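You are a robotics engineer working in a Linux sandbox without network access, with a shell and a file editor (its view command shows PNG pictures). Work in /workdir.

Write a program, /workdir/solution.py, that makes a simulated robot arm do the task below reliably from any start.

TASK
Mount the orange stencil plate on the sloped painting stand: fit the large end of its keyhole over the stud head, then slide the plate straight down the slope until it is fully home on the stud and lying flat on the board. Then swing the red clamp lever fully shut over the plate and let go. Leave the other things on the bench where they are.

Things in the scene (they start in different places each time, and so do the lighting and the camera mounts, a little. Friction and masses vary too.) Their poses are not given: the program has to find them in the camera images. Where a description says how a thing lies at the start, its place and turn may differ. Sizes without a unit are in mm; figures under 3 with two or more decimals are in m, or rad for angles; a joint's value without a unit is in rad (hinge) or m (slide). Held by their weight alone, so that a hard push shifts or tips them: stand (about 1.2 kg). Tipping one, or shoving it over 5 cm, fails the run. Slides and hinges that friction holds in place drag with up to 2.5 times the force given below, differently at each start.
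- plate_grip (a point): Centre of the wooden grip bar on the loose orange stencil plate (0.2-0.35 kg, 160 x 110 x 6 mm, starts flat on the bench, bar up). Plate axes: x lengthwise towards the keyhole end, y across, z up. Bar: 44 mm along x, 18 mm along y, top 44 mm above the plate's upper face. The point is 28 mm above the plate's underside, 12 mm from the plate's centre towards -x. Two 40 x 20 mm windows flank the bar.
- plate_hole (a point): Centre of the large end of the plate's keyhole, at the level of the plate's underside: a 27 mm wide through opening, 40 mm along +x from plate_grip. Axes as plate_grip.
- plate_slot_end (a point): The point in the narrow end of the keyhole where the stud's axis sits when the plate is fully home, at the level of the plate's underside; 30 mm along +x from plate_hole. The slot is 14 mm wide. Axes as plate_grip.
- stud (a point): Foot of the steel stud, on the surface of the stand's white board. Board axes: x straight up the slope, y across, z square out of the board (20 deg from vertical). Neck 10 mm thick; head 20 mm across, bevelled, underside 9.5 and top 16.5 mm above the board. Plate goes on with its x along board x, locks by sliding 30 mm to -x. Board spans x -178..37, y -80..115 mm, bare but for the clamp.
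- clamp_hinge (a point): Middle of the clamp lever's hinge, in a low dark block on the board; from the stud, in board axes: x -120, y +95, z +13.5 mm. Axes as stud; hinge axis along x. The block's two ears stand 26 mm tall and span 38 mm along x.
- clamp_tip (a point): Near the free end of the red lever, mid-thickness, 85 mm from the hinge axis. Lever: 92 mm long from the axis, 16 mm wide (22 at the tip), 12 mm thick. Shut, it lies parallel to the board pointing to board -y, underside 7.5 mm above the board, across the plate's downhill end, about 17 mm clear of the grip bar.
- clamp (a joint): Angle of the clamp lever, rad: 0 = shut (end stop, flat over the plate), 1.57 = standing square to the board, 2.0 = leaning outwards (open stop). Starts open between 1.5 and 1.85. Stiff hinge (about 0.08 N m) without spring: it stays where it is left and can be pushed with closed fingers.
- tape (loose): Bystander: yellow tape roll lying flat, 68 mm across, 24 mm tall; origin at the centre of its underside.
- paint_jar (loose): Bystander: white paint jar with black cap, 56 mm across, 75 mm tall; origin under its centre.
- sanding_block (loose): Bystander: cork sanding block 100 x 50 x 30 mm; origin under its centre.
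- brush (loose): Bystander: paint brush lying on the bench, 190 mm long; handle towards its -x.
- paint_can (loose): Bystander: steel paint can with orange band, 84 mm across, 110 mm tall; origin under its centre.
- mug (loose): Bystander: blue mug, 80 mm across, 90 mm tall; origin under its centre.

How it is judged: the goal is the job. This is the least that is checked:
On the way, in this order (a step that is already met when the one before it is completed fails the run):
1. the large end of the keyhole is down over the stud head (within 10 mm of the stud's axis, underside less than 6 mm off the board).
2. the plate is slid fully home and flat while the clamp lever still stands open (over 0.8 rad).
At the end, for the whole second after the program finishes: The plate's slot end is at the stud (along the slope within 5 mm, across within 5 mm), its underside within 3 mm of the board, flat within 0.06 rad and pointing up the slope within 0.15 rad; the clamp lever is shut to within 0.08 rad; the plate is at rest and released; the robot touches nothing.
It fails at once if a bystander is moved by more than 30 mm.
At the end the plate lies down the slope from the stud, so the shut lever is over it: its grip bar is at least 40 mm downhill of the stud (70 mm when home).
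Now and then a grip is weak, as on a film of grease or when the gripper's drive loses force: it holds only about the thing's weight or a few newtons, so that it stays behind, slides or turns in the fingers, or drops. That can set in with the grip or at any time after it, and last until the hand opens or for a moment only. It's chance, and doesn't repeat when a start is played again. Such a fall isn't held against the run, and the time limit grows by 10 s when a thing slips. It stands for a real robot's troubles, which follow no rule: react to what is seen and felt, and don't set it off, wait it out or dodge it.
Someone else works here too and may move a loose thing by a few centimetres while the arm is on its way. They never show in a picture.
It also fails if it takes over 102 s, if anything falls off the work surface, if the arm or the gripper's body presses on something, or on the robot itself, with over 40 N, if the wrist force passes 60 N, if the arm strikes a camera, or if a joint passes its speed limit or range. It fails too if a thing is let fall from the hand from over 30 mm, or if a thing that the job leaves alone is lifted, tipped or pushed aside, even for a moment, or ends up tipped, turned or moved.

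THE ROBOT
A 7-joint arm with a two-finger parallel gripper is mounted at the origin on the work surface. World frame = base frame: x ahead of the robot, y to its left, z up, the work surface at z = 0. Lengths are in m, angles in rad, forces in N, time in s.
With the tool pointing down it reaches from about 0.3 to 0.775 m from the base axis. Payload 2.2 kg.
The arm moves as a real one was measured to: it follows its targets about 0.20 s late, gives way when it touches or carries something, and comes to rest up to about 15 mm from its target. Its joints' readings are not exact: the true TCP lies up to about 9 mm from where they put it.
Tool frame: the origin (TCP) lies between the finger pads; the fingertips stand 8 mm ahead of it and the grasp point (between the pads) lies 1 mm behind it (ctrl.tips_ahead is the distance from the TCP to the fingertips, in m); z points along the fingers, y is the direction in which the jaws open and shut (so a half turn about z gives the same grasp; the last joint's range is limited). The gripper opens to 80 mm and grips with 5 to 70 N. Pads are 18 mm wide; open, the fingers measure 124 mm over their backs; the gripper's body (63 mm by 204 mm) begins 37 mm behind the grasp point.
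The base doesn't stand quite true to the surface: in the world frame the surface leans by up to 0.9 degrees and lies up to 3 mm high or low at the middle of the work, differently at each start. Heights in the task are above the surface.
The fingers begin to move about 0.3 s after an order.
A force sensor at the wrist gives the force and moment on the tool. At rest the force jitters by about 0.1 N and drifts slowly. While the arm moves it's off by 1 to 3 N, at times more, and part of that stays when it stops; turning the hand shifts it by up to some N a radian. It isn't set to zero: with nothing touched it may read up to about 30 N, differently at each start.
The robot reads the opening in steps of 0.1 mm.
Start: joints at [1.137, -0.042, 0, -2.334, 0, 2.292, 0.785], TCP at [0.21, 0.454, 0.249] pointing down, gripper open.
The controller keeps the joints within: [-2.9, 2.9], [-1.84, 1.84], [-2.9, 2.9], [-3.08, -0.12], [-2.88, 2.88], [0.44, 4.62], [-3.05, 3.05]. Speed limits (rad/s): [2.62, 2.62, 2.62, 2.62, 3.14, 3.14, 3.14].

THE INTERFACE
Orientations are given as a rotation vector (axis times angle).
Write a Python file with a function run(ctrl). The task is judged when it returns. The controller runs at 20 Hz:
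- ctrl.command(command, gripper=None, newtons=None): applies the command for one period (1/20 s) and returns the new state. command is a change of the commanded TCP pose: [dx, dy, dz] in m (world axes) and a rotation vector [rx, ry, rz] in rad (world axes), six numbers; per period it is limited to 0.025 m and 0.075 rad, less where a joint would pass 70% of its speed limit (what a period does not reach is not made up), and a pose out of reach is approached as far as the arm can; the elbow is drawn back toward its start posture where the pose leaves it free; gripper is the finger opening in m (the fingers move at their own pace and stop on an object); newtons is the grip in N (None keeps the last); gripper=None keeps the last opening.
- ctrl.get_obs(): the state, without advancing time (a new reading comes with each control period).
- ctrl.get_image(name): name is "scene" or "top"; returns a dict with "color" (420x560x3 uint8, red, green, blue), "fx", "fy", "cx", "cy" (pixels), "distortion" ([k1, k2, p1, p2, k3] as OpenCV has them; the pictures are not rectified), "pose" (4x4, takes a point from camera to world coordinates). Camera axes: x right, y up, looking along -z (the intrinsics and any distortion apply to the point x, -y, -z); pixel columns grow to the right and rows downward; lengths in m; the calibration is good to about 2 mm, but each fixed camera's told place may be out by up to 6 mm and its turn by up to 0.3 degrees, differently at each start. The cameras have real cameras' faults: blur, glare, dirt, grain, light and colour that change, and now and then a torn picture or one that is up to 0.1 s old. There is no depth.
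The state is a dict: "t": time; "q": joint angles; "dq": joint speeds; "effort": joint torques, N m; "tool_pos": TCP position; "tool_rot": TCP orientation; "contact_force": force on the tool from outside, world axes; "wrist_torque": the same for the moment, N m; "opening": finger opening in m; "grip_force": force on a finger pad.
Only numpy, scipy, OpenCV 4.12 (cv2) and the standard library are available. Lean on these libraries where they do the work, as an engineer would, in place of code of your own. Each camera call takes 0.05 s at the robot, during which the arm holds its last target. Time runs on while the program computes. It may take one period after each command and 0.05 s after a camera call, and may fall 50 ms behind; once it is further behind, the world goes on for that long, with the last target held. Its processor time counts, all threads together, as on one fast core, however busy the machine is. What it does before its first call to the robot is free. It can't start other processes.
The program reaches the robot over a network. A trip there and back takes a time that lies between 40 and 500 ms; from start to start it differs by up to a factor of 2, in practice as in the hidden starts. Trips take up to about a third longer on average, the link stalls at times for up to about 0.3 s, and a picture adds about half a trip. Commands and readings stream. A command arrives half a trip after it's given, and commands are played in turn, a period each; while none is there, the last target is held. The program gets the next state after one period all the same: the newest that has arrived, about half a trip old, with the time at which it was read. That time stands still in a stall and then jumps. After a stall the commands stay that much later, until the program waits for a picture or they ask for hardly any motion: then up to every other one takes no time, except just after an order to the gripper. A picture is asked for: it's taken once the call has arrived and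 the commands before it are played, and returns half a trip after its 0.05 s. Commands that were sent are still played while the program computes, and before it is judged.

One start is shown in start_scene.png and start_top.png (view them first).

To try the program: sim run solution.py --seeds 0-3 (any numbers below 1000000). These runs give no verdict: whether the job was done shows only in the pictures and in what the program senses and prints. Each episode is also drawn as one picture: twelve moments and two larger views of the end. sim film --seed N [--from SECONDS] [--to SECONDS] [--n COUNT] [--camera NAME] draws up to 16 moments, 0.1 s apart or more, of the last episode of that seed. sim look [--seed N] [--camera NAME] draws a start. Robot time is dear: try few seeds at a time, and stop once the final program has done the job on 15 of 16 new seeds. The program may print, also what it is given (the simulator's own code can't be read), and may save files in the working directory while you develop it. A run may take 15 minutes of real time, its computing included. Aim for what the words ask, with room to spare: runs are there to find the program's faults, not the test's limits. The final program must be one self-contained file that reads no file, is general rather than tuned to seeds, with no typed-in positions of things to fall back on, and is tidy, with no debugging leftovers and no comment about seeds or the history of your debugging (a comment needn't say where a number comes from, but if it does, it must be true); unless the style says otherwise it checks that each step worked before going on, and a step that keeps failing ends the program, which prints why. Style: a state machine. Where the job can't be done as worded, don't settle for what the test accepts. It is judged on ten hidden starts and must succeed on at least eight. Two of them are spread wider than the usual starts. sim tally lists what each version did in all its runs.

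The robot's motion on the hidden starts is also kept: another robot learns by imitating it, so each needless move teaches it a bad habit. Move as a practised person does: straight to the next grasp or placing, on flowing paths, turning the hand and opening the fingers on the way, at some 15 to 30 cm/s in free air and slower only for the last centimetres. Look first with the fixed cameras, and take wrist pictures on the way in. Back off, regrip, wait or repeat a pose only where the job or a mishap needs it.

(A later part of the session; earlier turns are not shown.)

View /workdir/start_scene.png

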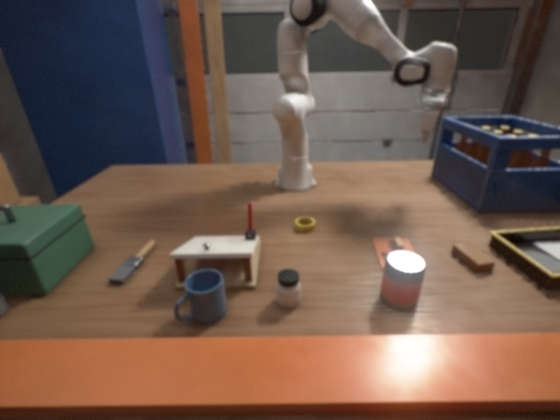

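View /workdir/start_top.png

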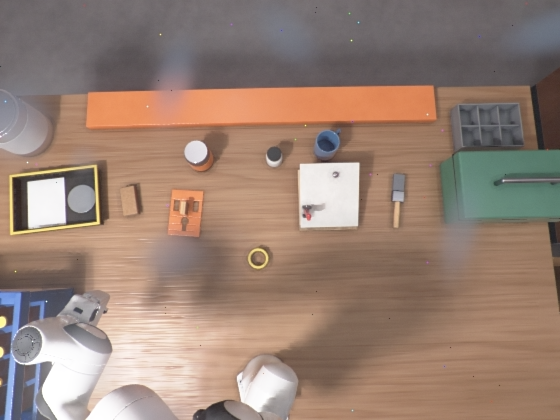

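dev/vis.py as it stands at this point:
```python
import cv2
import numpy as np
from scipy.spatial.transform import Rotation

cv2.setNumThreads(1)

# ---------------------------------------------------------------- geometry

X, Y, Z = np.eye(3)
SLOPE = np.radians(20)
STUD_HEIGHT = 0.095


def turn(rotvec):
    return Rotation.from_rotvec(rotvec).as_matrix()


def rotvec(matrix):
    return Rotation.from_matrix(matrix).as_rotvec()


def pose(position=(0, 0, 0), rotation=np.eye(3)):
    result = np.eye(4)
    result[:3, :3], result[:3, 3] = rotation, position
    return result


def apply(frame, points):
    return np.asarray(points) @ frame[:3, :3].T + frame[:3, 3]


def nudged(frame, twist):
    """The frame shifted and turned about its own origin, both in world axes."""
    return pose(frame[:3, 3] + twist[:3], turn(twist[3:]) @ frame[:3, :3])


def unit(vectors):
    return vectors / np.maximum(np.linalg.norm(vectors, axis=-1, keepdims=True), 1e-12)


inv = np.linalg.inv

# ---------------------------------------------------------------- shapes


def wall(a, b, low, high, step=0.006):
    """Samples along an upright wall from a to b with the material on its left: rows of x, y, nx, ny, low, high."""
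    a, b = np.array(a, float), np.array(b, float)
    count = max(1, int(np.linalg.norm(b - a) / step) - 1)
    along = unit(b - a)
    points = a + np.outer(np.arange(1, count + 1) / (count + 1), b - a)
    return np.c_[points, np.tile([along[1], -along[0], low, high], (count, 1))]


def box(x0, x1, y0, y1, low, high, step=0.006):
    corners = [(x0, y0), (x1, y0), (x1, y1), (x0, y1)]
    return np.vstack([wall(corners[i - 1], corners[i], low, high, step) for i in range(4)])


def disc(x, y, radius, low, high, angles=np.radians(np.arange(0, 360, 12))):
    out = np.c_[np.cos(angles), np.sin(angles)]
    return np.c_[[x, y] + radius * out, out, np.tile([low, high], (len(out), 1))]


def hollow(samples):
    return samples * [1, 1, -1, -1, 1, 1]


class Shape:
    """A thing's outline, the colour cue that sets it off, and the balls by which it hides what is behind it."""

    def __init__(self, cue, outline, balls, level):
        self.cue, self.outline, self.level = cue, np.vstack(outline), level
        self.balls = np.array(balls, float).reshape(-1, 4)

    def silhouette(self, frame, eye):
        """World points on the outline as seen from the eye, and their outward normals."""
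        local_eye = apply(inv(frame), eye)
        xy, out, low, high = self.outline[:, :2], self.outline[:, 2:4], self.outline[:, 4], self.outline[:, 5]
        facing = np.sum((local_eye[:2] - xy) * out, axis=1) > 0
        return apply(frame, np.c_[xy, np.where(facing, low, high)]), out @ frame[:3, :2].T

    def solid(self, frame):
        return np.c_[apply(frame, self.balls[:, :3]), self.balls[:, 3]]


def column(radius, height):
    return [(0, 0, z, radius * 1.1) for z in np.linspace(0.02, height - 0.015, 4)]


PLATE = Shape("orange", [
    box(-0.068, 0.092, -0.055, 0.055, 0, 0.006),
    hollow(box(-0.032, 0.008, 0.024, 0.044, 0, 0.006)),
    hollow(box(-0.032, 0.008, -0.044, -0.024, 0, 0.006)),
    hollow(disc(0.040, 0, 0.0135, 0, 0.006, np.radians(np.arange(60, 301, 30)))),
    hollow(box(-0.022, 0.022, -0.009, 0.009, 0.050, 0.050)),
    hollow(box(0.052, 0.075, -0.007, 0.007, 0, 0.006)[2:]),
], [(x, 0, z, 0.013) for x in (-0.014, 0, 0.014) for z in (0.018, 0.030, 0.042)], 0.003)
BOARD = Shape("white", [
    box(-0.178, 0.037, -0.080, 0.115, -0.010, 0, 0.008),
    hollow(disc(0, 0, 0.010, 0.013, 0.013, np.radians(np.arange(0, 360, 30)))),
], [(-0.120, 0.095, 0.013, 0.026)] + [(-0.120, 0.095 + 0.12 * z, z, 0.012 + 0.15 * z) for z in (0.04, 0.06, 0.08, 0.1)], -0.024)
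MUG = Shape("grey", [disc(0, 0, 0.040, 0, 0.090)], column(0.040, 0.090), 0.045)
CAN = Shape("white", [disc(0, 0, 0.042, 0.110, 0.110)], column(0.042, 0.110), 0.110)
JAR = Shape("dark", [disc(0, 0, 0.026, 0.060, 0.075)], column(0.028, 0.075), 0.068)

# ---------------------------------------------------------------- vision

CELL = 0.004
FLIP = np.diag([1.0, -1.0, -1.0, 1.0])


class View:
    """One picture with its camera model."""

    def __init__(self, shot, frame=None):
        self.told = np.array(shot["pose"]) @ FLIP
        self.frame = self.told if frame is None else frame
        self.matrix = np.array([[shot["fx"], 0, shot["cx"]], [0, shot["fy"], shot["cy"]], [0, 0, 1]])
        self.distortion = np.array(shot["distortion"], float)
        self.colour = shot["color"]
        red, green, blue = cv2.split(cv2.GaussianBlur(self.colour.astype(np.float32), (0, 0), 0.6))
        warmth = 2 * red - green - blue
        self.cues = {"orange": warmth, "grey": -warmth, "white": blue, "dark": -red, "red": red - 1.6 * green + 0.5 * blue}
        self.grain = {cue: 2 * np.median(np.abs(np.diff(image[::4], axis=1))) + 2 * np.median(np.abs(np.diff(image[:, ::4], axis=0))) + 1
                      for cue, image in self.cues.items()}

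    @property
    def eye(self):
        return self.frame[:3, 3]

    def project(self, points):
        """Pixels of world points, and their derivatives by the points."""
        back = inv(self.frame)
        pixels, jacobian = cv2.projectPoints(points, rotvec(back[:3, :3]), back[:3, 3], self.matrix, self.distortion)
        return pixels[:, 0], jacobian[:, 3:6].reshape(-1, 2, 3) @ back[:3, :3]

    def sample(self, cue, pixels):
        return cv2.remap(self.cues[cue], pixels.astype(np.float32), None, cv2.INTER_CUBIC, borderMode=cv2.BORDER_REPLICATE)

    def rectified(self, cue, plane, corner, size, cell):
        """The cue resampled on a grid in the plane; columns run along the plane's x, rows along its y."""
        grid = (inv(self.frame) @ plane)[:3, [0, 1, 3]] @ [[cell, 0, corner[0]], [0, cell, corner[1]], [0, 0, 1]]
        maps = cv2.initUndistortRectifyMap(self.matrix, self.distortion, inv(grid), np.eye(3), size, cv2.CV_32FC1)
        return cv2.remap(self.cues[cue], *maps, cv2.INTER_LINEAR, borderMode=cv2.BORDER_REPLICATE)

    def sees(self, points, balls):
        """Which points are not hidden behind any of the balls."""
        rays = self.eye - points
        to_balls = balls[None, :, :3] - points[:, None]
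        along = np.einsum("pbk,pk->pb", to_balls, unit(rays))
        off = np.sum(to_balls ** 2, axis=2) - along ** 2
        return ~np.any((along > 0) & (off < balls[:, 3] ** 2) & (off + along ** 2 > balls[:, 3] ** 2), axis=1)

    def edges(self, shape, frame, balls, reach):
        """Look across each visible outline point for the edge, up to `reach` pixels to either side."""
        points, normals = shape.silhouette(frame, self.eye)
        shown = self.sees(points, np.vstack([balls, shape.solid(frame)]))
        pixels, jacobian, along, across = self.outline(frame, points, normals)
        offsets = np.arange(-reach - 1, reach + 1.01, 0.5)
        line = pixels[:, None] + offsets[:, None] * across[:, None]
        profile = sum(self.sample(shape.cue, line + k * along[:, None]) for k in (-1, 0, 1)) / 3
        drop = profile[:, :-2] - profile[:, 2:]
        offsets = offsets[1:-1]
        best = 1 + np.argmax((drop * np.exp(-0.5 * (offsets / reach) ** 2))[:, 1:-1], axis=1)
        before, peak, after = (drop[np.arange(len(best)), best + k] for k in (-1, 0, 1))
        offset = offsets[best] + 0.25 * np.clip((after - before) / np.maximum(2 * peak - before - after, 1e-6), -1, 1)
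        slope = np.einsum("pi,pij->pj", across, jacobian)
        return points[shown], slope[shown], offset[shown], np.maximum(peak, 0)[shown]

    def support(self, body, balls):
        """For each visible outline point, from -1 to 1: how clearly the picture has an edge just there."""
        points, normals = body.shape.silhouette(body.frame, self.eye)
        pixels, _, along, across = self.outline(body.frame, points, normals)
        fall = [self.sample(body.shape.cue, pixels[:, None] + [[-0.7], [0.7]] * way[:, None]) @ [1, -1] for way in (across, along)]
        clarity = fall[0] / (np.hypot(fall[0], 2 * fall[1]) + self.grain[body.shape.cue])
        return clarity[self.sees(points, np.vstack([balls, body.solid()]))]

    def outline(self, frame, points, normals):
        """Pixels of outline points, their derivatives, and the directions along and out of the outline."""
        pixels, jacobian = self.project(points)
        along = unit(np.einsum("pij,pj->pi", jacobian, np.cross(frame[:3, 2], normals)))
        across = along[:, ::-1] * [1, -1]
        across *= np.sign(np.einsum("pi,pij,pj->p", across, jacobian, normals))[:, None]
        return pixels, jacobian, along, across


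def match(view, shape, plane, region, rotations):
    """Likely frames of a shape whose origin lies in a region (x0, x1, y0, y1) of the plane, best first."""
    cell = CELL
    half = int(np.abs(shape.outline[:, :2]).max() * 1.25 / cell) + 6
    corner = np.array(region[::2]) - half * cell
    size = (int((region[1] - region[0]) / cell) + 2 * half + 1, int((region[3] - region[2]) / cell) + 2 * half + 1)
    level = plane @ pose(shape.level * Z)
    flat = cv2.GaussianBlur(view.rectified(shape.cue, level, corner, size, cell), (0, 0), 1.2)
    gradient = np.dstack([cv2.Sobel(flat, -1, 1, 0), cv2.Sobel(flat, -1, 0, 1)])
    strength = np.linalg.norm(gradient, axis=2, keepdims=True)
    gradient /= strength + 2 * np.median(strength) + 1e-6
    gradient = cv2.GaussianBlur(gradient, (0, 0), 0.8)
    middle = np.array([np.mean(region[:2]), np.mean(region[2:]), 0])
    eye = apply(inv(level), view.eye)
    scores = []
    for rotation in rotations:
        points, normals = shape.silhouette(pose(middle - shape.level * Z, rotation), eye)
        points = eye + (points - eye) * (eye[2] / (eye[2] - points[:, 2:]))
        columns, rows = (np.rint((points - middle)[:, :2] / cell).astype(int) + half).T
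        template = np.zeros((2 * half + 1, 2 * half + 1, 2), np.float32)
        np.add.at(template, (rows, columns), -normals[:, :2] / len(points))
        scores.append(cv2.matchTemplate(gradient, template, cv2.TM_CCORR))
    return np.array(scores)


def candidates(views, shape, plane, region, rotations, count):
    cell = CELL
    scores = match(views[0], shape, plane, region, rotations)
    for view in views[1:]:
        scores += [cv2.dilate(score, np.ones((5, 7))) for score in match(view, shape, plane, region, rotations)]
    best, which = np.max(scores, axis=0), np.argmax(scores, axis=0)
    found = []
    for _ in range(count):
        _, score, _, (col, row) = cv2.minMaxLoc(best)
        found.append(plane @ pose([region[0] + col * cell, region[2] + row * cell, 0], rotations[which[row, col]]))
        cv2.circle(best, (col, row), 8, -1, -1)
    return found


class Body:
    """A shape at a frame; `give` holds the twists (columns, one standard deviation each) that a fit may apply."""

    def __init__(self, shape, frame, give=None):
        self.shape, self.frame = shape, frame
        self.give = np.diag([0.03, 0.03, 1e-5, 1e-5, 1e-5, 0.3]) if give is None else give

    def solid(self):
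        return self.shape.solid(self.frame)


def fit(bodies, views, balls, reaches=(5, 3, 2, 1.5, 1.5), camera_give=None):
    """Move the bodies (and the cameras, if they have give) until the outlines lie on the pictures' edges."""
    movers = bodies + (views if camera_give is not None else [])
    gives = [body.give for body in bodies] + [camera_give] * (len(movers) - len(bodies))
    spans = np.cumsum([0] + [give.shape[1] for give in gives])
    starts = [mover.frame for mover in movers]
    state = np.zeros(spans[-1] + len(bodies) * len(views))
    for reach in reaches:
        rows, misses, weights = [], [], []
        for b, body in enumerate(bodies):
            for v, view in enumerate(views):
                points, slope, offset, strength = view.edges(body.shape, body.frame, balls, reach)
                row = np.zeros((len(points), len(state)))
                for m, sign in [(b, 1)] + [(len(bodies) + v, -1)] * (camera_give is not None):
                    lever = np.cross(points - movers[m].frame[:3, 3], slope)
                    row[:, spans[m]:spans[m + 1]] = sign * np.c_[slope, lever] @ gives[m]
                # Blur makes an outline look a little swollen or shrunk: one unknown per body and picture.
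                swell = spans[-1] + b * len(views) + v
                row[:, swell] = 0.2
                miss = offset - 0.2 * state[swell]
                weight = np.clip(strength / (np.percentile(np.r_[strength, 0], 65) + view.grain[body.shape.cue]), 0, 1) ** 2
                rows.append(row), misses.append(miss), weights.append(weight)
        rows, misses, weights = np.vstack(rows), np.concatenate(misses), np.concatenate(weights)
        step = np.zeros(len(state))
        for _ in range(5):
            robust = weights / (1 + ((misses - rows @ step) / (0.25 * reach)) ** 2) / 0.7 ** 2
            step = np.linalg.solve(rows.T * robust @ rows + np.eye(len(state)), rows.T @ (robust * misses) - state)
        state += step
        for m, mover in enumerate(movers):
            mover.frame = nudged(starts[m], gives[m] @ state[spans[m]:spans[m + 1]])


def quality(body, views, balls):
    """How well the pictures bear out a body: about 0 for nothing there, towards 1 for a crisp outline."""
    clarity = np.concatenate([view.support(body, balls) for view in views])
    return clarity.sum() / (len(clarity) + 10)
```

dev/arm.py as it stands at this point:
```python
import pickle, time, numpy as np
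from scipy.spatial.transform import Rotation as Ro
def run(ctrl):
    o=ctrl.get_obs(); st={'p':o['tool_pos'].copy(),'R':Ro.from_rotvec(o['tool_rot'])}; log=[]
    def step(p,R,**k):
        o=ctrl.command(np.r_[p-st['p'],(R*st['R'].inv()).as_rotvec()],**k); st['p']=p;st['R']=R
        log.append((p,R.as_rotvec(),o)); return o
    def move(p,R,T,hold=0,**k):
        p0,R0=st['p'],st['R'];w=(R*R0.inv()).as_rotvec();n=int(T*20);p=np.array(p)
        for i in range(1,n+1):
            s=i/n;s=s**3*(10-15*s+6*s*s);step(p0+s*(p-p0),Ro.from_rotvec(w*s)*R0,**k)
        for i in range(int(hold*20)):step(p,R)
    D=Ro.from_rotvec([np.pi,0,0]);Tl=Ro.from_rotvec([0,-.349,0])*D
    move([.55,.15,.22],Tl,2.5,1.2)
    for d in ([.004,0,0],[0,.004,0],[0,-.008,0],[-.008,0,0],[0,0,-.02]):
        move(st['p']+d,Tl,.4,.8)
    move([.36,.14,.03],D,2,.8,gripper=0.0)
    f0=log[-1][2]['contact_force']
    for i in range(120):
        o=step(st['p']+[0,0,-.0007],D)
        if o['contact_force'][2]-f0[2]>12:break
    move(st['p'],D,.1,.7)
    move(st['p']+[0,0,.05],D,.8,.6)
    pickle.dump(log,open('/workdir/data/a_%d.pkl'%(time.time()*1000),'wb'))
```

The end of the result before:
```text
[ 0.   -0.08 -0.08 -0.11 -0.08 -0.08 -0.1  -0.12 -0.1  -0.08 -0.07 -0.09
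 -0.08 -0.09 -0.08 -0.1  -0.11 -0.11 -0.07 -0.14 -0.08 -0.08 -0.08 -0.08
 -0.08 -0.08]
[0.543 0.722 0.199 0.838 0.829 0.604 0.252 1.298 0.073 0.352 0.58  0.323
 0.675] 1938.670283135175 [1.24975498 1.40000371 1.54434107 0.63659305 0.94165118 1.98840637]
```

```bash
cd /workdir; cat > dev/p1_head.py <<'E'
"""Mount the stencil plate on the sloped stand and shut the clamp lever.

The two fixed cameras find the things by fitting their outlines to colour edges. The plate is
measured again in the hand, just above the stud and in the same cameras as the stand, so that the
errors of cameras and arm cancel. Touch then finds the board, the slot's end and the lever's stop.
Poses are 4 x 4 matrices; the job itself is the state machine in class Job.
"""
from collections import Counter, deque

import cv2
import numpy as np
from scipy.interpolate import BSpline
from scipy.spatial.transform import Rotation

cv2.setNumThreads(1)

# ---------------------------------------------------------------- geometry

X, Y, Z = np.eye(3)
DOWN = np.diag([1.0, -1.0, -1.0])
inv, norm = np.linalg.inv, np.linalg.norm


def turn(vector):
    return Rotation.from_rotvec(vector).as_matrix()


def rotvec(matrix):
    return Rotation.from_matrix(matrix).as_rotvec()


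def pose(position=(0, 0, 0), rotation=np.eye(3)):
    result = np.eye(4)
    result[:3, :3], result[:3, 3] = rotation, position
    return result


def apply(frame, points):
    return np.asarray(points) @ frame[:3, :3].T + frame[:3, 3]


def nudged(frame, twist):
    """The frame shifted and turned about its own origin, both in world axes."""
    return pose(frame[:3, 3] + twist[:3], turn(twist[3:]) @ frame[:3, :3])


def shifted(frame, offset):
    return pose(frame[:3, 3] + offset, frame[:3, :3])


def difference(to, start):
    """The twist that nudges one frame onto another."""
    return np.r_[to[:3, 3] - start[:3, 3], rotvec(to[:3, :3] @ start[:3, :3].T)]


def heading(frame):
    return np.arctan2(frame[1, 0] - frame[0, 1] * frame[2, 2], frame[0, 0] + frame[1, 1] * frame[2, 2])


def wrapped(angle):
    return (angle + np.pi) % (2 * np.pi) - np.pi


def unit(vectors):
    return vectors / np.maximum(norm(vectors, axis=-1, keepdims=True), 1e-12)


def grid(xs, ys, zs):
    return np.stack(np.meshgrid(xs, ys, zs), axis=-1).reshape(-1, 3)


def balls(centres, radius):
    centres = np.reshape(centres, (-1, 3))
    return np.c_[centres, np.broadcast_to(radius, len(centres))]


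# ---------------------------------------------------------------- the things
# The plate's frame lies on its underside below the grip point, the board's at the stud's foot.

SLOPE = np.radians(20)
STUD_HEIGHT = 0.094
HOLE, SLOT_END = 0.040 * X, 0.070 * X
HINGE = np.array([-0.120, 0.095, 0.0135])
BAR = (0.044, 0.018)
BENCH = (0.28, 0.86, -0.48, 0.48)


def wall(a, b, low, high, step):
    """Samples of an upright wall from a to b, material on its left: rows of x, y, normal x, normal y, low, high."""
    a, b = np.array(a), np.array(b)
    along = unit(b - a)
    points = np.linspace(a, b, max(3, int(norm(b - a) / step) + 1))[1:-1]
    return np.c_[points, np.tile([along[1], -along[0], low, high], (len(points), 1))]


def box(x0, x1, y0, y1, low, high, step=0.006):
    corners = [(x0, y0), (x1, y0), (x1, y1), (x0, y1)]
    return np.vstack([wall(corners[i - 1], corners[i], low, high, step) for i in range(4)])


def disc(x, radius, low, high, degrees=range(0, 360, 12)):
    out = np.c_[np.cos(np.radians(degrees)), np.sin(np.radians(degrees))]
    return np.c_[[x, 0] + radius * out, out, np.tile([low, high], (len(out), 1))]


def hollow(samples):
    return samples * [1, 1, -1, -1, 1, 1]


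def lever_points(angle, radii):
    """Points on the lever's axis, in the board's frame."""
    return HINGE + np.outer(radii, [0, -np.cos(angle), np.sin(angle)])


class Shape:
    """A thing's outline, the colour cue that is high inside it, and balls that fill its upright parts."""

    def __init__(self, cue, level, outline, filling):
        self.cue, self.level, self.outline, self.filling = cue, level, np.vstack(outline), np.vstack(filling)

    def silhouette(self, frame, eye):
        """Points of the outline as it is seen from the eye, and their outward normals."""
        xy, out, (low, high) = self.outline[:, :2], self.outline[:, 2:4], self.outline[:, 4:].T
        facing = np.sum((apply(inv(frame), eye)[:2] - xy) * out, axis=1) > 0
        return apply(frame, np.c_[xy, np.where(facing, low, high)]), out @ frame[:3, :2].T

    def solid(self, frame):
        return balls(apply(frame, self.filling[:, :3]), self.filling[:, 3])


class Pot(Shape):
    """An upright cylinder whose cue shows from a given height up to its top."""

    def __init__(self, cue, radius, height, shown_from):
        rim = apply(pose((height - 0.012) * Z), np.c_[disc(0, radius - 0.010, 0, 0, range(0, 360, 30))[:, :2], np.zeros(12)])
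        core = grid(0, 0, np.arange(0.02, height - 0.8 * radius, 0.012))
        super().__init__(cue, (shown_from + height) / 2, [disc(0, radius, shown_from, height)],
                         [balls(rim, 0.013), balls(core, radius)])


PLATE = Shape("orange", 0.003, [
    box(-0.068, 0.092, -0.055, 0.055, 0, 0.006),
    hollow(box(-0.032, 0.008, 0.024, 0.044, 0, 0.006)),
    hollow(box(-0.032, 0.008, -0.044, -0.024, 0, 0.006)),
    hollow(disc(0.040, 0.0135, 0, 0.006, range(60, 301, 30))),
    hollow(box(0.052, 0.075, -0.007, 0.007, 0, 0.006)[1:]),
    hollow(box(-0.022, 0.022, -0.009, 0.009, 0.050, 0.050)),
], [balls(grid([-0.014, 0, 0.014], 0, [0.018, 0.030, 0.042]), 0.013)])
BOARD = Shape("white", -0.024, [
    box(-0.178, 0.037, -0.080, 0.115, -0.010, 0, 0.008),
    hollow(disc(0, 0.010, 0.013, 0.013, range(0, 360, 30))),
], [balls(HINGE, 0.024)] + [balls(lever_points(angle, np.linspace(0.02, 0.085, 5)), 0.013) for angle in (1.5, 1.68, 1.85)])
MUG = Pot("cool", 0.040, 0.090, 0)
CAN = Pot("white", 0.042, 0.110, 0.110)
JAR = Pot("dark", 0.027, 0.075, 0.060)

PLATE_POINTS = grid(np.linspace(-0.068, 0.092, 9), np.linspace(-0.055, 0.055, 7), 0)
BOARD_BALLS = balls(grid(np.linspace(-0.168, 0.027, 11), np.linspace(-0.07, 0.105, 10), -0.012), 0.014)
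PALM_POINTS = grid(np.linspace(-0.0315, 0.0315, 5), np.linspace(-0.102, 0.102, 13), [-0.038, -0.055, -0.075])


class Body:
    """A shape at a frame; `give` says how far a fit may move it (deviations along and about the `axes`)."""

    def __init__(self, shape, frame, give=(0.03, 0.03, 0, 0, 0, 0.3), axes=np.eye(3)):
        self.shape, self.frame = shape, frame
        self.give = np.kron(np.eye(2), axes) * give

    def solid(self):
        return self.shape.solid(self.frame)


# ---------------------------------------------------------------- vision

CELL = 0.004
CAMERA_GIVE = np.diag([0.004] * 3 + [0.003] * 3)
ON_BENCH = (0.03, 0.03, 0.003, 0.006, 0.006, 0.3)
NOTHING = np.zeros((0, 4))


class View:
    """One picture with its camera model; `frame` has OpenCV's camera axes."""

    def __init__(self, shot, frame=None):
        self.frame = np.array(shot["pose"]) @ pose(rotation=DOWN) if frame is None else frame
        self.matrix = np.array([[shot["fx"], 0, shot["cx"]], [0, shot["fy"], shot["cy"]], [0, 0, 1]])
        self.distortion = np.array(shot["distortion"], float)
        red, green, blue = cv2.split(cv2.GaussianBlur(shot["color"].astype(np.float32), (0, 0), 0.6))
        warmth = 2 * red - green - blue
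        self.cues = {"orange": warmth, "cool": -warmth, "white": blue, "dark": -red,
                     "red": (red - 2 * green + blue) / (red + 20) * 100}
        self.grain = {cue: 1 + 2 * np.median(np.abs(np.diff(image[::8], axis=1)))
                      + 2 * np.median(np.abs(np.diff(image[:, ::8], axis=0))) for cue, image in self.cues.items()}

    @property
    def eye(self):
        return self.frame[:3, 3]

    def project(self, points):
        """Pixels of world points, and their derivatives by the points."""
        back = inv(self.frame)
        pixels, jacobian = cv2.projectPoints(points, rotvec(back[:3, :3]), back[:3, 3], self.matrix, self.distortion)
        return pixels[:, 0], jacobian[:, 3:6].reshape(-1, 2, 3) @ back[:3, :3]

    def sample(self, cue, pixels):
        return cv2.remap(self.cues[cue], pixels.astype(np.float32), None, cv2.INTER_CUBIC, borderMode=cv2.BORDER_REPLICATE)

    def at(self, cue, points):
        return self.sample(cue, self.project(np.reshape(points, (-1, 3)))[0][None])[0]

    def sees(self, points, screens):
        """Which points are not hidden behind any of the balls."""
        rays = unit(self.eye - points)
        centres, radii = screens[:, :3], screens[:, 3]
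        along = rays @ centres.T - np.sum(rays * points, axis=1)[:, None]
        apart = cdist(points, centres)
        return ~np.any((along > 0) & (apart ** 2 - along ** 2 < radii ** 2), axis=1)

    def outline(self, body, screens):
        """A body's visible outline: points, pixels, directions along and out of it, and outward pixels per metre."""
        points, normals = body.shape.silhouette(body.frame, self.eye)
        pixels, jacobian = self.project(points)
        along = unit(np.einsum("pij,pj->pi", jacobian, np.cross(body.frame[:3, 2], normals)))
        out = along[:, ::-1] * [1, -1]
        out *= np.sign(np.einsum("pi,pij,pj->p", out, jacobian, normals))[:, None]
        shown = self.sees(points, np.vstack([screens, body.solid()]))
        return shown, points, pixels[:, None], along[:, None], out[:, None], np.einsum("pi,pij->pj", out, jacobian)

    def edges(self, body, screens, reach):
        """Look across each visible outline point for the edge, up to `reach` pixels to either side."""
        shown, points, pixels, along, out, slope = self.outline(body, screens)
        offsets = np.arange(-reach - 1, reach + 1.01, 0.5)
        profile = sum(self.sample(body.shape.cue, pixels + offsets[:, None] * out + k * along) for k in (-1, 0, 1)) / 3
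        drop, offsets = profile[:, :-2] - profile[:, 2:], offsets[1:-1]
        best = 1 + np.argmax((drop * np.exp(-0.5 * (offsets / reach) ** 2))[:, 1:-1], axis=1)
        before, peak, after = (drop[np.arange(len(best)), best + k] for k in (-1, 0, 1))
        offset = offsets[best] + 0.25 * np.clip((after - before) / np.maximum(2 * peak - before - after, 1e-6), -1, 1)
        typical = np.percentile(np.r_[peak[shown], 0], 65)
        weight = np.clip(peak / (max(typical, 0) + self.grain[body.shape.cue]), 0, 1) ** 2
        return points[shown], slope[shown], offset[shown], weight[shown]

    def clarity(self, body, screens):
        """For each visible outline point, from -1 to 1: how clearly the picture has the edge just there."""
        shown, _, pixels, along, out, _ = self.outline(body, screens)
        across, lengthwise = (self.sample(body.shape.cue, pixels + [[-0.7], [0.7]] * way) @ [1, -1] for way in (out, along))
        return (across / (np.hypot(across, 2 * lengthwise) + self.grain[body.shape.cue]))[shown]

    def match(self, shape, plane, region, rotations):
        """Scores [rotation, y cell, x cell] for the shape's origin over a region (x0, x1, y0, y1) of a plane."""
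        half = int(1.25 * np.abs(shape.outline[:, :2]).max() / CELL) + 6
        size = [int((high - low) / CELL) + 2 * half + 1 for low, high in (region[:2], region[2:])]
        level = plane @ pose(shape.level * Z)
        cells = [[CELL, 0, region[0] - half * CELL], [0, CELL, region[2] - half * CELL], [0, 0, 1]]
        to_rays = (inv(self.frame) @ level)[:3, [0, 1, 3]] @ cells
        maps = cv2.initUndistortRectifyMap(self.matrix, self.distortion, inv(to_rays), np.eye(3), size, cv2.CV_32FC1)
        flat = cv2.remap(self.cues[shape.cue], *maps, cv2.INTER_LINEAR, borderMode=cv2.BORDER_REPLICATE)
        flat = cv2.GaussianBlur(flat, (0, 0), 1.2)
        gradient = np.dstack([cv2.Sobel(flat, -1, 1, 0), cv2.Sobel(flat, -1, 0, 1)])
        strength = norm(gradient, axis=2, keepdims=True)
        gradient = cv2.GaussianBlur(gradient / (strength + 2 * np.median(strength) + 1e-6), (0, 0), 0.8)
        middle = np.array([np.mean(region[:2]), np.mean(region[2:]), 0])
        eye = apply(inv(level), self.eye)
        scores = []
        for rotation in rotations:
            points, normals = shape.silhouette(pose(middle - shape.level * Z, rotation), eye)
            points = eye + (points - eye) * eye[2] / (eye[2] - points[:, 2:])
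            columns, rows = np.clip(np.rint((points - middle)[:, :2] / CELL).astype(int) + half, 0, 2 * half).T
            template = np.zeros((2 * half + 1, 2 * half + 1, 2), np.float32)
            np.add.at(template, (rows, columns), -normals[:, :2] / len(points))
            scores.append(cv2.matchTemplate(gradient, template, cv2.TM_CCORR))
        return np.array(scores)


def candidates(views, shape, plane, region, rotations, count):
    """The likeliest frames of a shape on a plane; views after the first may be a few cells out of register."""
    scores = views[0].match(shape, plane, region, rotations)
    for view in views[1:]:
        scores += [cv2.dilate(score, np.ones((5, 7))) for score in view.match(shape, plane, region, rotations)]
    best, which = scores.max(axis=0), scores.argmax(axis=0)
    frames = []
    for _ in range(count):
        column, row = cv2.minMaxLoc(best)[3]
        frames.append(plane @ pose([region[0] + column * CELL, region[2] + row * CELL, 0], rotations[which[row, column]]))
        cv2.circle(best, (column, row), 8, -1, -1)
    return frames


def fit(bodies, views, screens, reaches=(5, 3, 2, 1.5, 1.5), move_cameras=False):
    """Move the bodies, and the cameras if asked, until the outlines lie on the pictures' edges."""
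    movers = bodies + views * move_cameras
    gives = [body.give for body in bodies] + [CAMERA_GIVE] * len(views)
    starts = [mover.frame for mover in movers]
    state = np.zeros(6 * len(movers) + len(bodies) * len(views))
    for reach in reaches:
        rows, misses, weights = [], [], []
        for pair, (b, v) in enumerate(np.ndindex(len(bodies), len(views))):
            points, slope, offset, weight = views[v].edges(bodies[b], screens, reach)
            row = np.zeros((len(points), len(state)))
            for m, sign in [(b, 1)] + [(len(bodies) + v, -1)] * move_cameras:
                row[:, 6 * m:6 * m + 6] = sign * np.c_[slope, np.cross(points - movers[m].frame[:3, 3], slope)] @ gives[m]
            # Blur makes an outline look a little swollen or shrunk: one more unknown per body and picture.
            swell = 6 * len(movers) + pair
            row[:, swell] = 0.2
            rows.append(row)
            misses.append(offset - 0.2 * state[swell])
            weights.append(weight)
        rows, misses, weights = np.vstack(rows), np.concatenate(misses), np.concatenate(weights)
        step = np.zeros(len(state))
        for _ in range(5):
            trust = 2 * weights / (1 + ((misses - rows @ step) / (0.25 * reach)) ** 2)
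            step = np.linalg.solve(rows.T * trust @ rows + np.eye(len(state)), rows.T @ (trust * misses) - state)
        state += step
        for m, mover in enumerate(movers):
            mover.frame = nudged(starts[m], gives[m] @ state[6 * m:6 * m + 6])


def quality(body, views, screens):
    """How well the pictures bear a body out: about 0 for nothing there, towards 1 for a crisp outline."""
    clarity = np.concatenate([view.clarity(body, screens) for view in views])
    return clarity.sum() / (len(clarity) + 10)


def best_fit(bodies, views, screens):
    """Fit rival guesses at one thing; returns the best and its quality."""
    for body in bodies:
        fit([body], views, screens)
    return max(((body, quality(body, views, screens)) for body in bodies), key=lambda pair: pair[1])


E
sed -i 's/^from scipy.spatial.transform import Rotation/from scipy.spatial.distance import cdist\n&/' dev/p1_head.py
cat > dev/p2_arm.py <<'E'
# ---------------------------------------------------------------- the arm

PERIOD = 0.05
LINKS = [(0, 0.333, 0), (0, 0, -1), (0, 0.316, 1), (0.0825, 0, 1), (-0.0825, 0.384, -1), (0, 0, 1), (0.088, 0, 1)]
FLANGE_TO_TCP = pose(0.2096 * Z, turn(-np.pi / 4 * Z))
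POSTURE = np.array([1.137, -0.042, 0, -2.334, 0, 2.292, 0.785])
POSTURE_PULL = 0.025 * np.array([0, 1, 1, 1, 1, 1, 0])
WRIST_RANGE = 2.85

# The arm as a spring with dry friction in its joints, fitted to its response in free air.
JOINT_STIFFNESS = np.diag([40.0, 30, 50, 25, 35, 25, 10])
TOOL_STIFFNESS = np.diag([250.0] * 3 + [5.0] * 3)
JOINT_FRICTION = np.array([0.55, 0.75, 0.25, 0.85, 0.8, 0.6, 0.25])
SAG = 0.7

SPEED, ACCELERATION, TURN_RATE = 0.28, 0.6, 1.15
OPEN, GRIP = 0.080, 45


def kinematics(q):
    """The TCP's frame, its Jacobian and the joints' origins."""
    frame, axes, origins = np.eye(4), [], []
    for (a, d, twist), angle in zip(LINKS, q):
        c, s, along = np.cos(angle), np.sin(angle), 1 - abs(twist)
        frame = frame @ [[c, -s, 0, a], [s * along, c * along, -twist, -twist * d], [s * twist, c * twist, along, along * d], [0, 0, 0, 1]]
        axes.append(frame[:3, 2])
        origins.append(frame[:3, 3])
    frame = frame @ FLANGE_TO_TCP
    return frame, np.vstack([np.cross(axes, frame[:3, 3] - origins).T, np.transpose(axes)]), origins


def joints_towards(q, goal, periods=1):
    """The joint angles that the controller makes of a nearby goal, and the Jacobian there."""
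    frame, jacobian, _ = kinematics(q)
    pull = periods * POSTURE_PULL * (POSTURE - q)
    inverse = jacobian.T @ inv(jacobian @ jacobian.T + 1e-5 * np.eye(6))
    return q + pull + inverse @ (difference(goal, frame) - jacobian @ pull), jacobian


def route(start, via, end, spin=None, turning=(0.0, 1.0), count=120):
    """Frames along a smooth curve drawn towards the via points; the hand turns over a stretch of it, by `spin` about z."""
    controls = np.array([start[:3, 3], *via, end[:3, 3]])
    degree = min(3, len(controls) - 1)
    knots = np.r_[[0] * degree, np.linspace(0, 1, len(controls) - degree + 1), [1] * degree]
    points = BSpline(knots, controls, degree)(np.linspace(0, 1, count))
    length = np.r_[0, np.cumsum(norm(np.diff(points, axis=0), axis=1) + 1e-9)]
    share = np.clip((length / length[-1] - turning[0]) / (turning[1] - turning[0]), 0, 1)
    share = (share ** 2 * (3 - 2 * share))[:, None]
    spin = wrapped(heading(end) - heading(start)) if spin is None else spin
    tilt = rotvec(start[:3, :3].T @ turn(-spin * Z) @ end[:3, :3])
    rotations = turn(share * spin * Z) @ start[:3, :3] @ turn(share * tilt)
    return np.array([pose(*pair) for pair in zip(points, rotations)])


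def paced(frames, speed, last_speed, last_stretch):
    """One frame per period along a route, starting and ending at rest and slower over the last stretch."""
    steps = np.array([difference(b, a) for a, b in zip(frames, frames[1:])])
    lengths, angles = norm(steps[:, :3], axis=1), norm(steps[:, 3:], axis=1)
    spans = np.maximum(lengths, angles * speed / TURN_RATE) + 1e-9
    bends = norm(np.diff(unit(steps[:, :3]), axis=0), axis=1) / spans[1:]
    limit = np.r_[0, np.minimum(speed, np.sqrt(ACCELERATION / (bends + 1e-6))), 0]
    to_go = np.r_[np.cumsum(lengths[::-1])[::-1], 0]
    limit = np.where(to_go < last_stretch, np.minimum(limit, last_speed), limit)
    along = np.r_[0, np.cumsum(spans)]
    speeds = np.sqrt(np.min(limit ** 2 + 2 * ACCELERATION * np.abs(along[:, None] - along), axis=1))
    times = np.r_[0, np.cumsum(2 * spans / (speeds[1:] + speeds[:-1]))]
    index = np.interp(np.arange(-2 * PERIOD, times[-1] + 5 * PERIOD, PERIOD), times, np.arange(len(frames)))
    index = np.convolve(index, np.array([1, 2, 2, 1]) / 6, "valid")
    below = np.minimum(index.astype(int), len(steps) - 1)
    return [nudged(frames[i], steps[i] * rest) for i, rest in zip(below, index - below)]


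class Arm:
    """Streams goals to the robot, leading them so that friction and load do not leave it short of them."""

    def __init__(self, ctrl):
        self.ctrl = ctrl
        self.obs = ctrl.get_obs()
        self.goal = self.sent = self.tool
        self.q = np.array(self.obs["q"])
        self.drag = np.zeros(7)
        self.trim = np.zeros(6)
        self.trimming = True
        self.push, self.pushing = np.zeros(3), np.zeros(3)
        self.zero = np.array(self.obs["contact_force"])
        self.forces = deque([self.zero], maxlen=3)
        self.history = deque([(self.goal, self.trim)] * 30, maxlen=30)
        self.trips = []
        self.order = {}

    @property
    def tool(self):
        return pose(self.obs["tool_pos"], turn(self.obs["tool_rot"]))

    @property
    def opening(self):
        return self.obs["opening"]

    @property
    def force(self):
        return np.mean(self.forces, axis=0) - self.zero

    @property
    def delay(self):
        """Periods from a command to the reading that shows its effect."""
        return int(np.clip((np.median(self.trips) + 0.3) / PERIOD + 0.5, 6, 20))

    def tare(self):
        self.zero = np.mean(self.forces, axis=0)

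    def fingers(self, opening, newtons=GRIP):
        """Give the gripper an order with the next command."""
        self.order = {"gripper": opening, "newtons": newtons}

    def picture(self, name):
        before = self.obs["t"]
        shot = self.ctrl.get_image(name)
        self.obs = self.ctrl.get_obs()
        self.trips.append(min(0.5, (self.obs["t"] - before - PERIOD) / 1.5))
        self.forces.extend([np.array(self.obs["contact_force"])] * 2)
        self.history.extend([(self.goal, self.trim)] * int((self.obs["t"] - before) / PERIOD))
        return shot

    def step(self, goal):
        q, jacobian = joints_towards(self.q, goal)
        self.drag = np.clip(self.drag + np.clip((q - self.q) / 0.001, -0.5, 0.5), -1, 1)
        self.q, self.goal = q, goal
        self.pushing += np.clip(self.push - self.pushing, -0.6, 0.6)
        torque = JOINT_FRICTION * self.drag + jacobian[:3].T @ (self.pushing + SAG * Z)
        lead = jacobian @ np.linalg.solve(JOINT_STIFFNESS + jacobian.T @ TOOL_STIFFNESS @ jacobian, torque)
        command = difference(nudged(goal, lead + self.trim), self.sent)
        command /= max(1, norm(command[:3]) / 0.024, norm(command[3:]) / 0.072)
        self.sent = nudged(self.sent, command)
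        before = self.obs["t"]
        self.obs = self.ctrl.command(command, **self.order)
        self.order = {}
        self.forces.append(np.array(self.obs["contact_force"]))
        self.history.append((goal, self.trim))
        if self.trimming and self.obs["t"] > before:
            self.update_trim()

    def update_trim(self):
        """Take up the error that is left, leaving out what is only lag along the way."""
        due, trim_then = self.history[-self.delay]
        rate = difference(self.history[2 - self.delay][0], self.history[-2 - self.delay][0]) / (4 * PERIOD)
        if norm(rate[:3]) > 0.12 or norm(rate[3:]) > 0.25:
            return
        error = difference(due, self.tool) - (self.trim - trim_then)
        for part, slow in ((slice(0, 3), 0.02), (slice(3, 6), 0.04)):
            error[part] -= rate[part] * (rate[part] @ error[part]) / (rate[part] @ rate[part] + slow ** 2)
        limit = np.repeat([0.012, 0.04], 3)
        self.trim = np.clip(self.trim + 0.15 * error, -limit, limit)

    def follow(self, frames, speed=SPEED, last_speed=SPEED, last_stretch=0.0, until=lambda: False):
        """Run along a route; returns True if `until` ended it early."""
        for goal in paced(frames, speed, last_speed, last_stretch):
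            self.step(goal)
            if until():
                return True
        return False

    def move(self, end, via=(), **options):
        return self.follow(route(self.goal, via, end, count=60), **options)

    def hold(self, periods, until=lambda: False):
        for _ in range(periods):
            self.step(self.goal)
            if until():
                return True
        return False

    def solid(self):
        """Balls that cover the arm and the hand."""
        tool, _, origins = kinematics(self.obs["q"])
        finger = self.opening / 2 + 0.010
        hand = [balls(grid(0, [-finger, finger], [-0.002, -0.022]), 0.017),
                balls(grid(0, np.linspace(-0.08, 0.08, 9), [-0.060, -0.085]), 0.036),
                balls(grid(0, 0, np.linspace(-0.12, -0.33, 8)), 0.056)]
        hand = np.vstack(hand)
        chain = [origins[k] for k in (1, 2, 3, 4, 6)]
        links = [balls(np.linspace(a, b, 6), 0.078) for a, b in zip(chain, chain[1:])]
        return np.vstack([balls(apply(tool, hand[:, :3]), hand[:, 3])] + links)


E
cat > dev/p3_job.py <<'E'
# ---------------------------------------------------------------- the job

HOVER = 0.036
PLATE_WEIGHT = 2.7
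YAWS = [turn(angle * Z) for angle in np.radians(np.arange(0, 360, 7.5))]
END_FOR_END = pose(0.024 * X, turn(np.pi * Z))


class Failure(Exception):
    """The job cannot go on."""


def clearance(frames, points, obstacles):
    swept = np.vstack([apply(frame, points) for frame in frames])
    return np.min(cdist(swept, obstacles[:, :3]) - obstacles[:, 3])


class Job:
    """Each state does one step, checks it, and returns the state to go on with."""

    def __init__(self, ctrl):
        self.arm = Arm(ctrl)
        self.cameras = {}

    def look(self, names=("scene", "top")):
        shots = {name: self.arm.picture(name) for name in names}
        return [View(shots[name], self.cameras.get(name)) for name in ("top", "scene") if name in shots]

    def screens(self):
        return np.vstack([self.arm.solid(), self.board.solid()] + [pot.solid() for pot in self.pots])

    def obstacles(self):
        board = balls(apply(self.board.frame, BOARD_BALLS[:, :3]), BOARD_BALLS[:, 3])
        return np.vstack([board, self.board.solid()] + [pot.solid() for pot in self.pots])

    def on_board(self, position):
        return apply(self.board.frame, position)

    def find_pots(self, top):
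        pots = []
        for shape in (MUG, CAN, JAR):
            frames = candidates([top], shape, pose(), BENCH, [np.eye(3)], 4)
            guesses = [Body(shape, frame) for frame in frames
                       if all(norm(difference(frame, pot.frame)[:2]) > 0.06 for pot in pots)]
            if shape is MUG:
                inside = grid([-0.02, 0, 0.02], [-0.02, 0, 0.02], 0.045)
                guesses = [max(guesses, key=lambda guess: top.at("cool", apply(guess.frame, inside)).mean())]
            if guesses:
                pots.append(best_fit(guesses, [top], NOTHING)[0])
        return pots

    def survey(self):
        views = self.look()
        top = views[0]
        slants = [turn(angle * Z) @ turn(-SLOPE * Y) for angle in np.radians(np.arange(-42, 43, 6))]
        frames = candidates([top], BOARD, pose(STUD_HEIGHT * Z), BENCH, slants, 2)
        self.board, seen = best_fit([Body(BOARD, frame, ON_BENCH) for frame in frames], [top], NOTHING)
        self.pots = self.find_pots(top)
        screens = self.screens()
        fit([self.board], views, screens, (6, 4, 2), move_cameras=True)
        frames = candidates(views, PLATE, pose(), BENCH, YAWS, 2)
        guesses = [Body(PLATE, frame @ flip, ON_BENCH) for frame in frames for flip in (pose(), END_FOR_END)]
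        self.plate, plate_seen = best_fit(guesses, views, screens)
        fit([self.board, self.plate], views, screens, (3, 2, 1.5), move_cameras=True)
        self.cameras = {"top": views[0].frame, "scene": views[1].frame}
        print("survey", seen, plate_seen, self.board.frame[:3, 3], heading(self.board.frame), self.plate.frame[:3, 3], heading(self.plate.frame))
        return self.approach

    def plan_grasp(self):
        """Choose among the four ways to hold the bar: room for the palm, wrist within range, least turning."""
        plate, now = self.plate.frame, heading(self.arm.goal)
        carry_spin = wrapped(heading(self.board.frame) - heading(plate))
        obstacles, options = self.obstacles(), []
        for quarter in range(4):
            by_ends = quarter % 2
            grip = pose([0, 0, 0.038] if by_ends else [0.007, 0, 0.036], turn(quarter * np.pi / 2 * Z) @ DOWN)
            pick, place = plate @ grip, self.board.frame @ pose(-HOLE) @ grip
            room = clearance([pick], PALM_POINTS, obstacles)
            for first in wrapped(heading(pick) - now) + np.array([-2, 0, 2]) * np.pi:
                for second in (carry_spin, carry_spin - np.sign(carry_spin) * 2 * np.pi):
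                    cost = 0.4 * abs(first) + abs(second) + 4 * by_ends + 800 * max(0, 0.016 - room)
                    options.append((cost, first, second, by_ends, grip, pick, place, room))
        for _, first, second, by_ends, grip, pick, place, room in sorted(options, key=lambda option: option[0]):
            bearing = np.arctan2(pick[1, 3], pick[0, 3]) - np.arctan2(self.arm.goal[1, 3], self.arm.goal[0, 3])
            if abs(self.arm.q[6] + bearing - first) > np.pi:
                continue
            q, widest = self.arm.q, 0
            for leg in (route(self.arm.goal, [], pick, first, count=14), route(pick, [], place, second, count=14)):
                for frame in [*leg, *leg[-1:].repeat(4, axis=0)]:
                    q = joints_towards(q, frame, 6)[0]
                    widest = max(widest, abs(q[6]))
            if widest < WRIST_RANGE:
                print("grasp", by_ends, first, second, room, widest)
                self.grip, self.width, self.carry_spin = grip, BAR[1 - by_ends], second
                return first
        raise Failure("no grasp keeps the wrist within its range")

    def approach(self):
        arm = self.arm
        spin = self.plan_grasp()
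        above = self.plate.frame @ pose(0.085 * Z) @ self.grip
        start, end = arm.goal[:3, 3], above[:3, 3]
        middle = unit((start + end) * [1, 1, 0]) * (norm(start[:2]) + norm(end[:2])) / 2
        arm.follow(route(arm.goal, [middle + 0.25 * Z, end * [1, 1, 0] + 0.22 * Z], above, spin, (0, 0.9)))
        views = self.look()
        again = Body(PLATE, self.plate.frame)
        fit([again], views, self.screens())
        print("second look", difference(again.frame, self.plate.frame), quality(again, views, self.screens()))
        return self.grasp

    def grasp(self):
        arm = self.arm
        arm.tare()
        pick = self.plate.frame @ self.grip
        arm.move(pick, [pick[:3, 3] + 0.05 * Z], speed=0.18, last_speed=0.06, last_stretch=0.015)
        arm.fingers(0.0)
        arm.hold(50, lambda: arm.obs["grip_force"] > 20)
        print("grasp err", difference(arm.tool, pick), arm.opening, arm.obs["grip_force"])
        self.in_hand = inv(arm.tool) @ self.plate.frame
        self.in_hand[:3, 3] = inv(self.grip)[:3, 3]
        return self.carry

    def tool_for(self, position):
        """The tool's pose that puts the plate's large hole at a position on the board."""
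        return self.board.frame @ pose(position - HOLE) @ inv(self.in_hand)

    def carry(self):
        arm = self.arm
        hover = self.tool_for(HOVER * Z)
        start, end, normal = arm.goal[:3, 3], hover[:3, 3], self.board.frame[:3, 2]
        obstacles, points = self.obstacles(), apply(self.in_hand, PLATE_POINTS)
        for height in np.arange(end[2] + 0.03, 0.33, 0.02):
            via = [start + 0.06 * Z, start + (height - start[2]) * Z, end + (height - end[2]) * normal / normal[2]]
            path = route(arm.goal, via, hover, self.carry_spin, (0.15, 0.93))
            needed = min(0.022, clearance(path[:1], points, obstacles) - 0.004, clearance(path[-1:], points, obstacles) - 0.004)
            if clearance(path[::3], points, obstacles) > needed:
                break
        print("carry", height, needed)
        arm.push = PLATE_WEIGHT * Z
        if arm.follow(path, until=lambda: arm.opening < 0.008):
            raise Failure("lost")
        return self.align

    def align(self):
        arm = self.arm
        views = self.look()
        guess = arm.tool @ self.in_hand
        plate = Body(PLATE, guess, (0.01, 0.008, 0.008, 0.012, 0.03, 0.02), guess[:3, :3])
        fit([plate], views, self.screens(), (6, 4, 3, 2, 1.5, 1.5))
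        print("align", difference(inv(self.board.frame) @ plate.frame, inv(self.board.frame) @ guess), [quality(plate, [v], self.screens()) for v in views])
        self.in_hand = inv(arm.tool) @ plate.frame
        return self.hook

    def hole(self):
        return apply(inv(self.board.frame) @ self.arm.tool @ self.in_hand, HOLE)

    def hook(self):
        arm = self.arm
        arm.tare()
        axes = self.board.frame[:3, :3]
        via = [self.tool_for(z * Z)[:3, 3] for z in (0.030, 0.022)]
        path = route(arm.goal, via, self.tool_for(-0.004 * Z), turning=(0, 0.4))
        touched = lambda: arm.force @ axes[:, 2] > 3
        arm.follow(path, 0.05, 0.025, 0.025, touched) or arm.hold(10, touched)
        arm.trimming = False
        arm.push = -2 * axes[:, 2]
        arm.hold(10)
        print("hook", self.hole(), arm.force @ axes)
        return self.slide

    def slide(self):
        arm = self.arm
        axes = self.board.frame[:3, :3]
        arm.move(shifted(arm.goal, -0.045 * axes[:, 0]), speed=0.03, last_speed=0.015, last_stretch=0.02, until=lambda: arm.force @ axes[:, 0] > 10)
        arm.hold(10)
        print("slide", self.hole(), arm.force @ axes)
        return self.release

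    def release(self):
        arm = self.arm
        self.offset = np.zeros(3)
        arm.push = np.zeros(3)
        arm.fingers(self.width + 0.03)
        arm.move(arm.tool)
        arm.hold(30, lambda: arm.opening > self.width + 0.01)
        arm.trimming = True
        here = inv(self.board.frame) @ arm.goal
        self.offset = here[:3, 3] - (self.grip[:3, 3] - SLOT_END)
        print("offset", self.offset)
        self.offset[0] = 0
        rotation = arm.goal[:3, :3]
        tcp = lambda p: self.on_board(np.array(p) + self.offset)
        via = [arm.goal[:3, 3] + 0.05 * self.board.frame[:3, 2], tcp([-0.065, 0.03, 0.092]), tcp([-0.07, 0.15, 0.09])]
        path = route(arm.goal, via, pose(tcp([-0.120, 0.155, 0.086]), rotation))

        def shut():
            if apply(inv(self.board.frame), arm.goal[:3, 3])[2] - self.offset[2] > 0.065:
                arm.fingers(0.0)
        arm.follow(path, until=shut)
        self.look()
        return self.clamp

    def clamp(self):
        arm = self.arm
        arm.tare()
        arm.trimming = False
        tcp = lambda p: self.on_board(np.array(p) + self.offset)
        via = [tcp([-0.120, 0.09, 0.098]), tcp([-0.120, 0.026, 0.075]), tcp([-0.120, 0.022, 0.04])]
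        path = route(arm.goal, via, pose(tcp([-0.120, 0.022, 0.012]), arm.goal[:3, :3]))
        axes = self.board.frame[:3, :3]
        arm.follow(path, 0.15, 0.03, 0.03, lambda: arm.force @ axes[:, 2] > 10)
        arm.hold(10)
        print("clamp", apply(inv(self.board.frame), arm.tool[:3, 3]) - self.offset, arm.force @ axes)
        arm.move(shifted(arm.tool, 0.09 * axes[:, 2]))
        self.look()
        return None


def run(ctrl):
    job = Job(ctrl)
    state = job.survey
    try:
        while state:
            state = state()
    except Failure as failure:
        print("Stopped:", failure)
E
cat > dev/wrap.py <<'E'


# ---- development logging
import pickle, time
np.set_printoptions(precision=4, suppress=True, linewidth=200)
LOG = {'steps': [], 'pics': [], 'ev': []}
_step, _pic, _run, _init = Arm.step, Arm.picture, run, Job.__init__
JOB = []
def _i(self, ctrl):
    _init(self, ctrl); JOB.append(self)
def _s(self, goal):
    _step(self, goal); LOG['steps'].append((goal, self.sent, self.trim, self.obs, self.zero))
def _snap():
    j = JOB[0]
    return {k: (v.frame if isinstance(v, Body) else [p.frame for p in v] if k == 'pots' else v) for k, v in vars(j).items() if k != 'arm' and not callable(v)}
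def _p(self, name):
    s = _pic(self, name); LOG['pics'].append((name, s, self.obs, len(LOG['steps']), _snap())); return s
Arm.step, Arm.picture, Job.__init__ = _s, _p, _i
def _wrap(name):
    f = getattr(Job, name)
    def g(self):
        print('> %.1f %s' % (self.arm.obs['t'], name)); LOG['ev'].append((name, len(LOG['steps']), self.arm.obs['t']))
        return f(self)
    g.__name__ = name
    setattr(Job, name, g)
for _n in 'survey approach grasp carry align hook slide release clamp withdraw set_down recover inspect back_off lift_off'.split():
    if hasattr(Job, _n): _wrap(_n)
def run(ctrl):
    try: _run(ctrl)
    finally:
        LOG['end'] = _snap()
        key = 'L%d' % (time.time() * 1000 % 1e9); print('LOG', key)
        pickle.dump(LOG, open('/workdir/data/%s.pkl' % key, 'wb'))
E
cat > dev/go.sh <<'E'
cd /workdir; cat dev/p1_head.py dev/p2_arm.py dev/p3_job.py > solution.py; cat solution.py dev/wrap.py ${2:-} > dev/logged.py
sim run dev/logged.py --seeds $1 > dev/out.txt 2>&1
awk '/^seed [0-9]+: /{s=$2;sub(":","",s)} /LOG L/{system("mv data/"$2".pkl data/run_"s".pkl")}' dev/out.txt; cat dev/out.txt
E
bash dev/go.sh 0-1
```

```text
seed 0: ran (24.42 s, 0.54 s of it while the program computed)
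  peaks (forces smoothed over 0.04 s; joint_speed as a share of its limit): {'wrist_N': 22.44, 'joint_speed': 0.41}
  printed:
    > 0.0 survey
    survey 0.8074532810991967 0.7819420979408374 [0.6247 0.1605 0.097 ] -0.24670633025529703 [ 0.4982 -0.1702 -0.0028] -0.8801476671642449
    > 0.6 approach
    grasp 0 1.124449994299483 0.6334413369089478 0.10215525178328332 2.0917309165976583
    second look [ 0.0001  0.0003  0.     -0.      0.      0.0229] 0.6289992045089441
    > 5.3 grasp
    grasp err [ 0.0012 -0.     -0.0003  0.0039 -0.0043  0.0004] 0.017685 44.96255815029144
    > 7.8 carry
    carry 0.18267108205309981 0.01943680006071231
    > 10.1 align
    align [ 0.0003  0.0002  0.0055  0.0027  0.049  -0.0197] [np.float64(0.7049796200790981), np.float64(0.3388963604566362)]
    > 10.9 hook
    hook [0.0019 0.001  0.0028] [-0.2979 -0.9196  6.383 ]
    > 13.3 slide
    slide [-0.0132  0.0002  0.0065] [11.3799 -0.5468  9.7948]
    > 15.6 release
    offset [0.0139 0.0002 0.0001]
    > 18.8 clamp
    clamp [-0.112   0.0441  0.0644] [-5.3307  1.3737 17.4972]
    LOG L220999603
seed 1: ran (26.74 s, 0.58 s of it while the program computed)
  peaks (forces smoothed over 0.04 s; joint_speed as a share of its limit): {'wrist_N': 16.93, 'joint_speed': 0.67}
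  printed:
    > 0.0 survey
    survey 0.8207540843065068 0.7599363186353657 [ 0.6347 -0.2188  0.0915] 0.2247797979026319 [ 0.6266  0.3054 -0.0037] -1.6226451212620192
    > 0.6 approach
    grasp 0 -2.7596434589216887 1.8474249191646512 0.04586289967406749 2.7706575144931884
    second look [ 0.0005  0.0002  0.      0.     -0.     -0.016 ] 0.7094354577260861
    > 5.5 grasp
    grasp err [ 0.0015 -0.0002  0.0016  0.0014 -0.0036 -0.0009] 0.017685 44.949302673339844
    > 7.8 carry
    carry 0.31748402625990946 0.01943680006071224
    > 11.4 align
    align [-0.0017  0.0118  0.0013  0.0144  0.0025 -0.0062] [np.float64(0.6770649498677008), np.float64(0.4422768203996824)]
    > 12.2 hook
    hook [ 0.0011 -0.0009 -0.0009] [0.2681 0.7288 3.911 ]
    > 14.7 slide
    slide [-0.0293 -0.0016  0.0002] [ 8.8964 -1.4015  3.8312]
    > 17.7 release
    offset [ 0.0019 -0.0127 -0.0014]
    > 20.8 clamp
    clamp [-0.1192  0.0246  0.0315] [-2.9803  5.7626 15.8265]
    LOG L221000310
seed 0 drawn, picture: /workdir/pics/film_19_0.png
seed 1 drawn, picture: /workdir/pics/film_19_1.png
2 run
```

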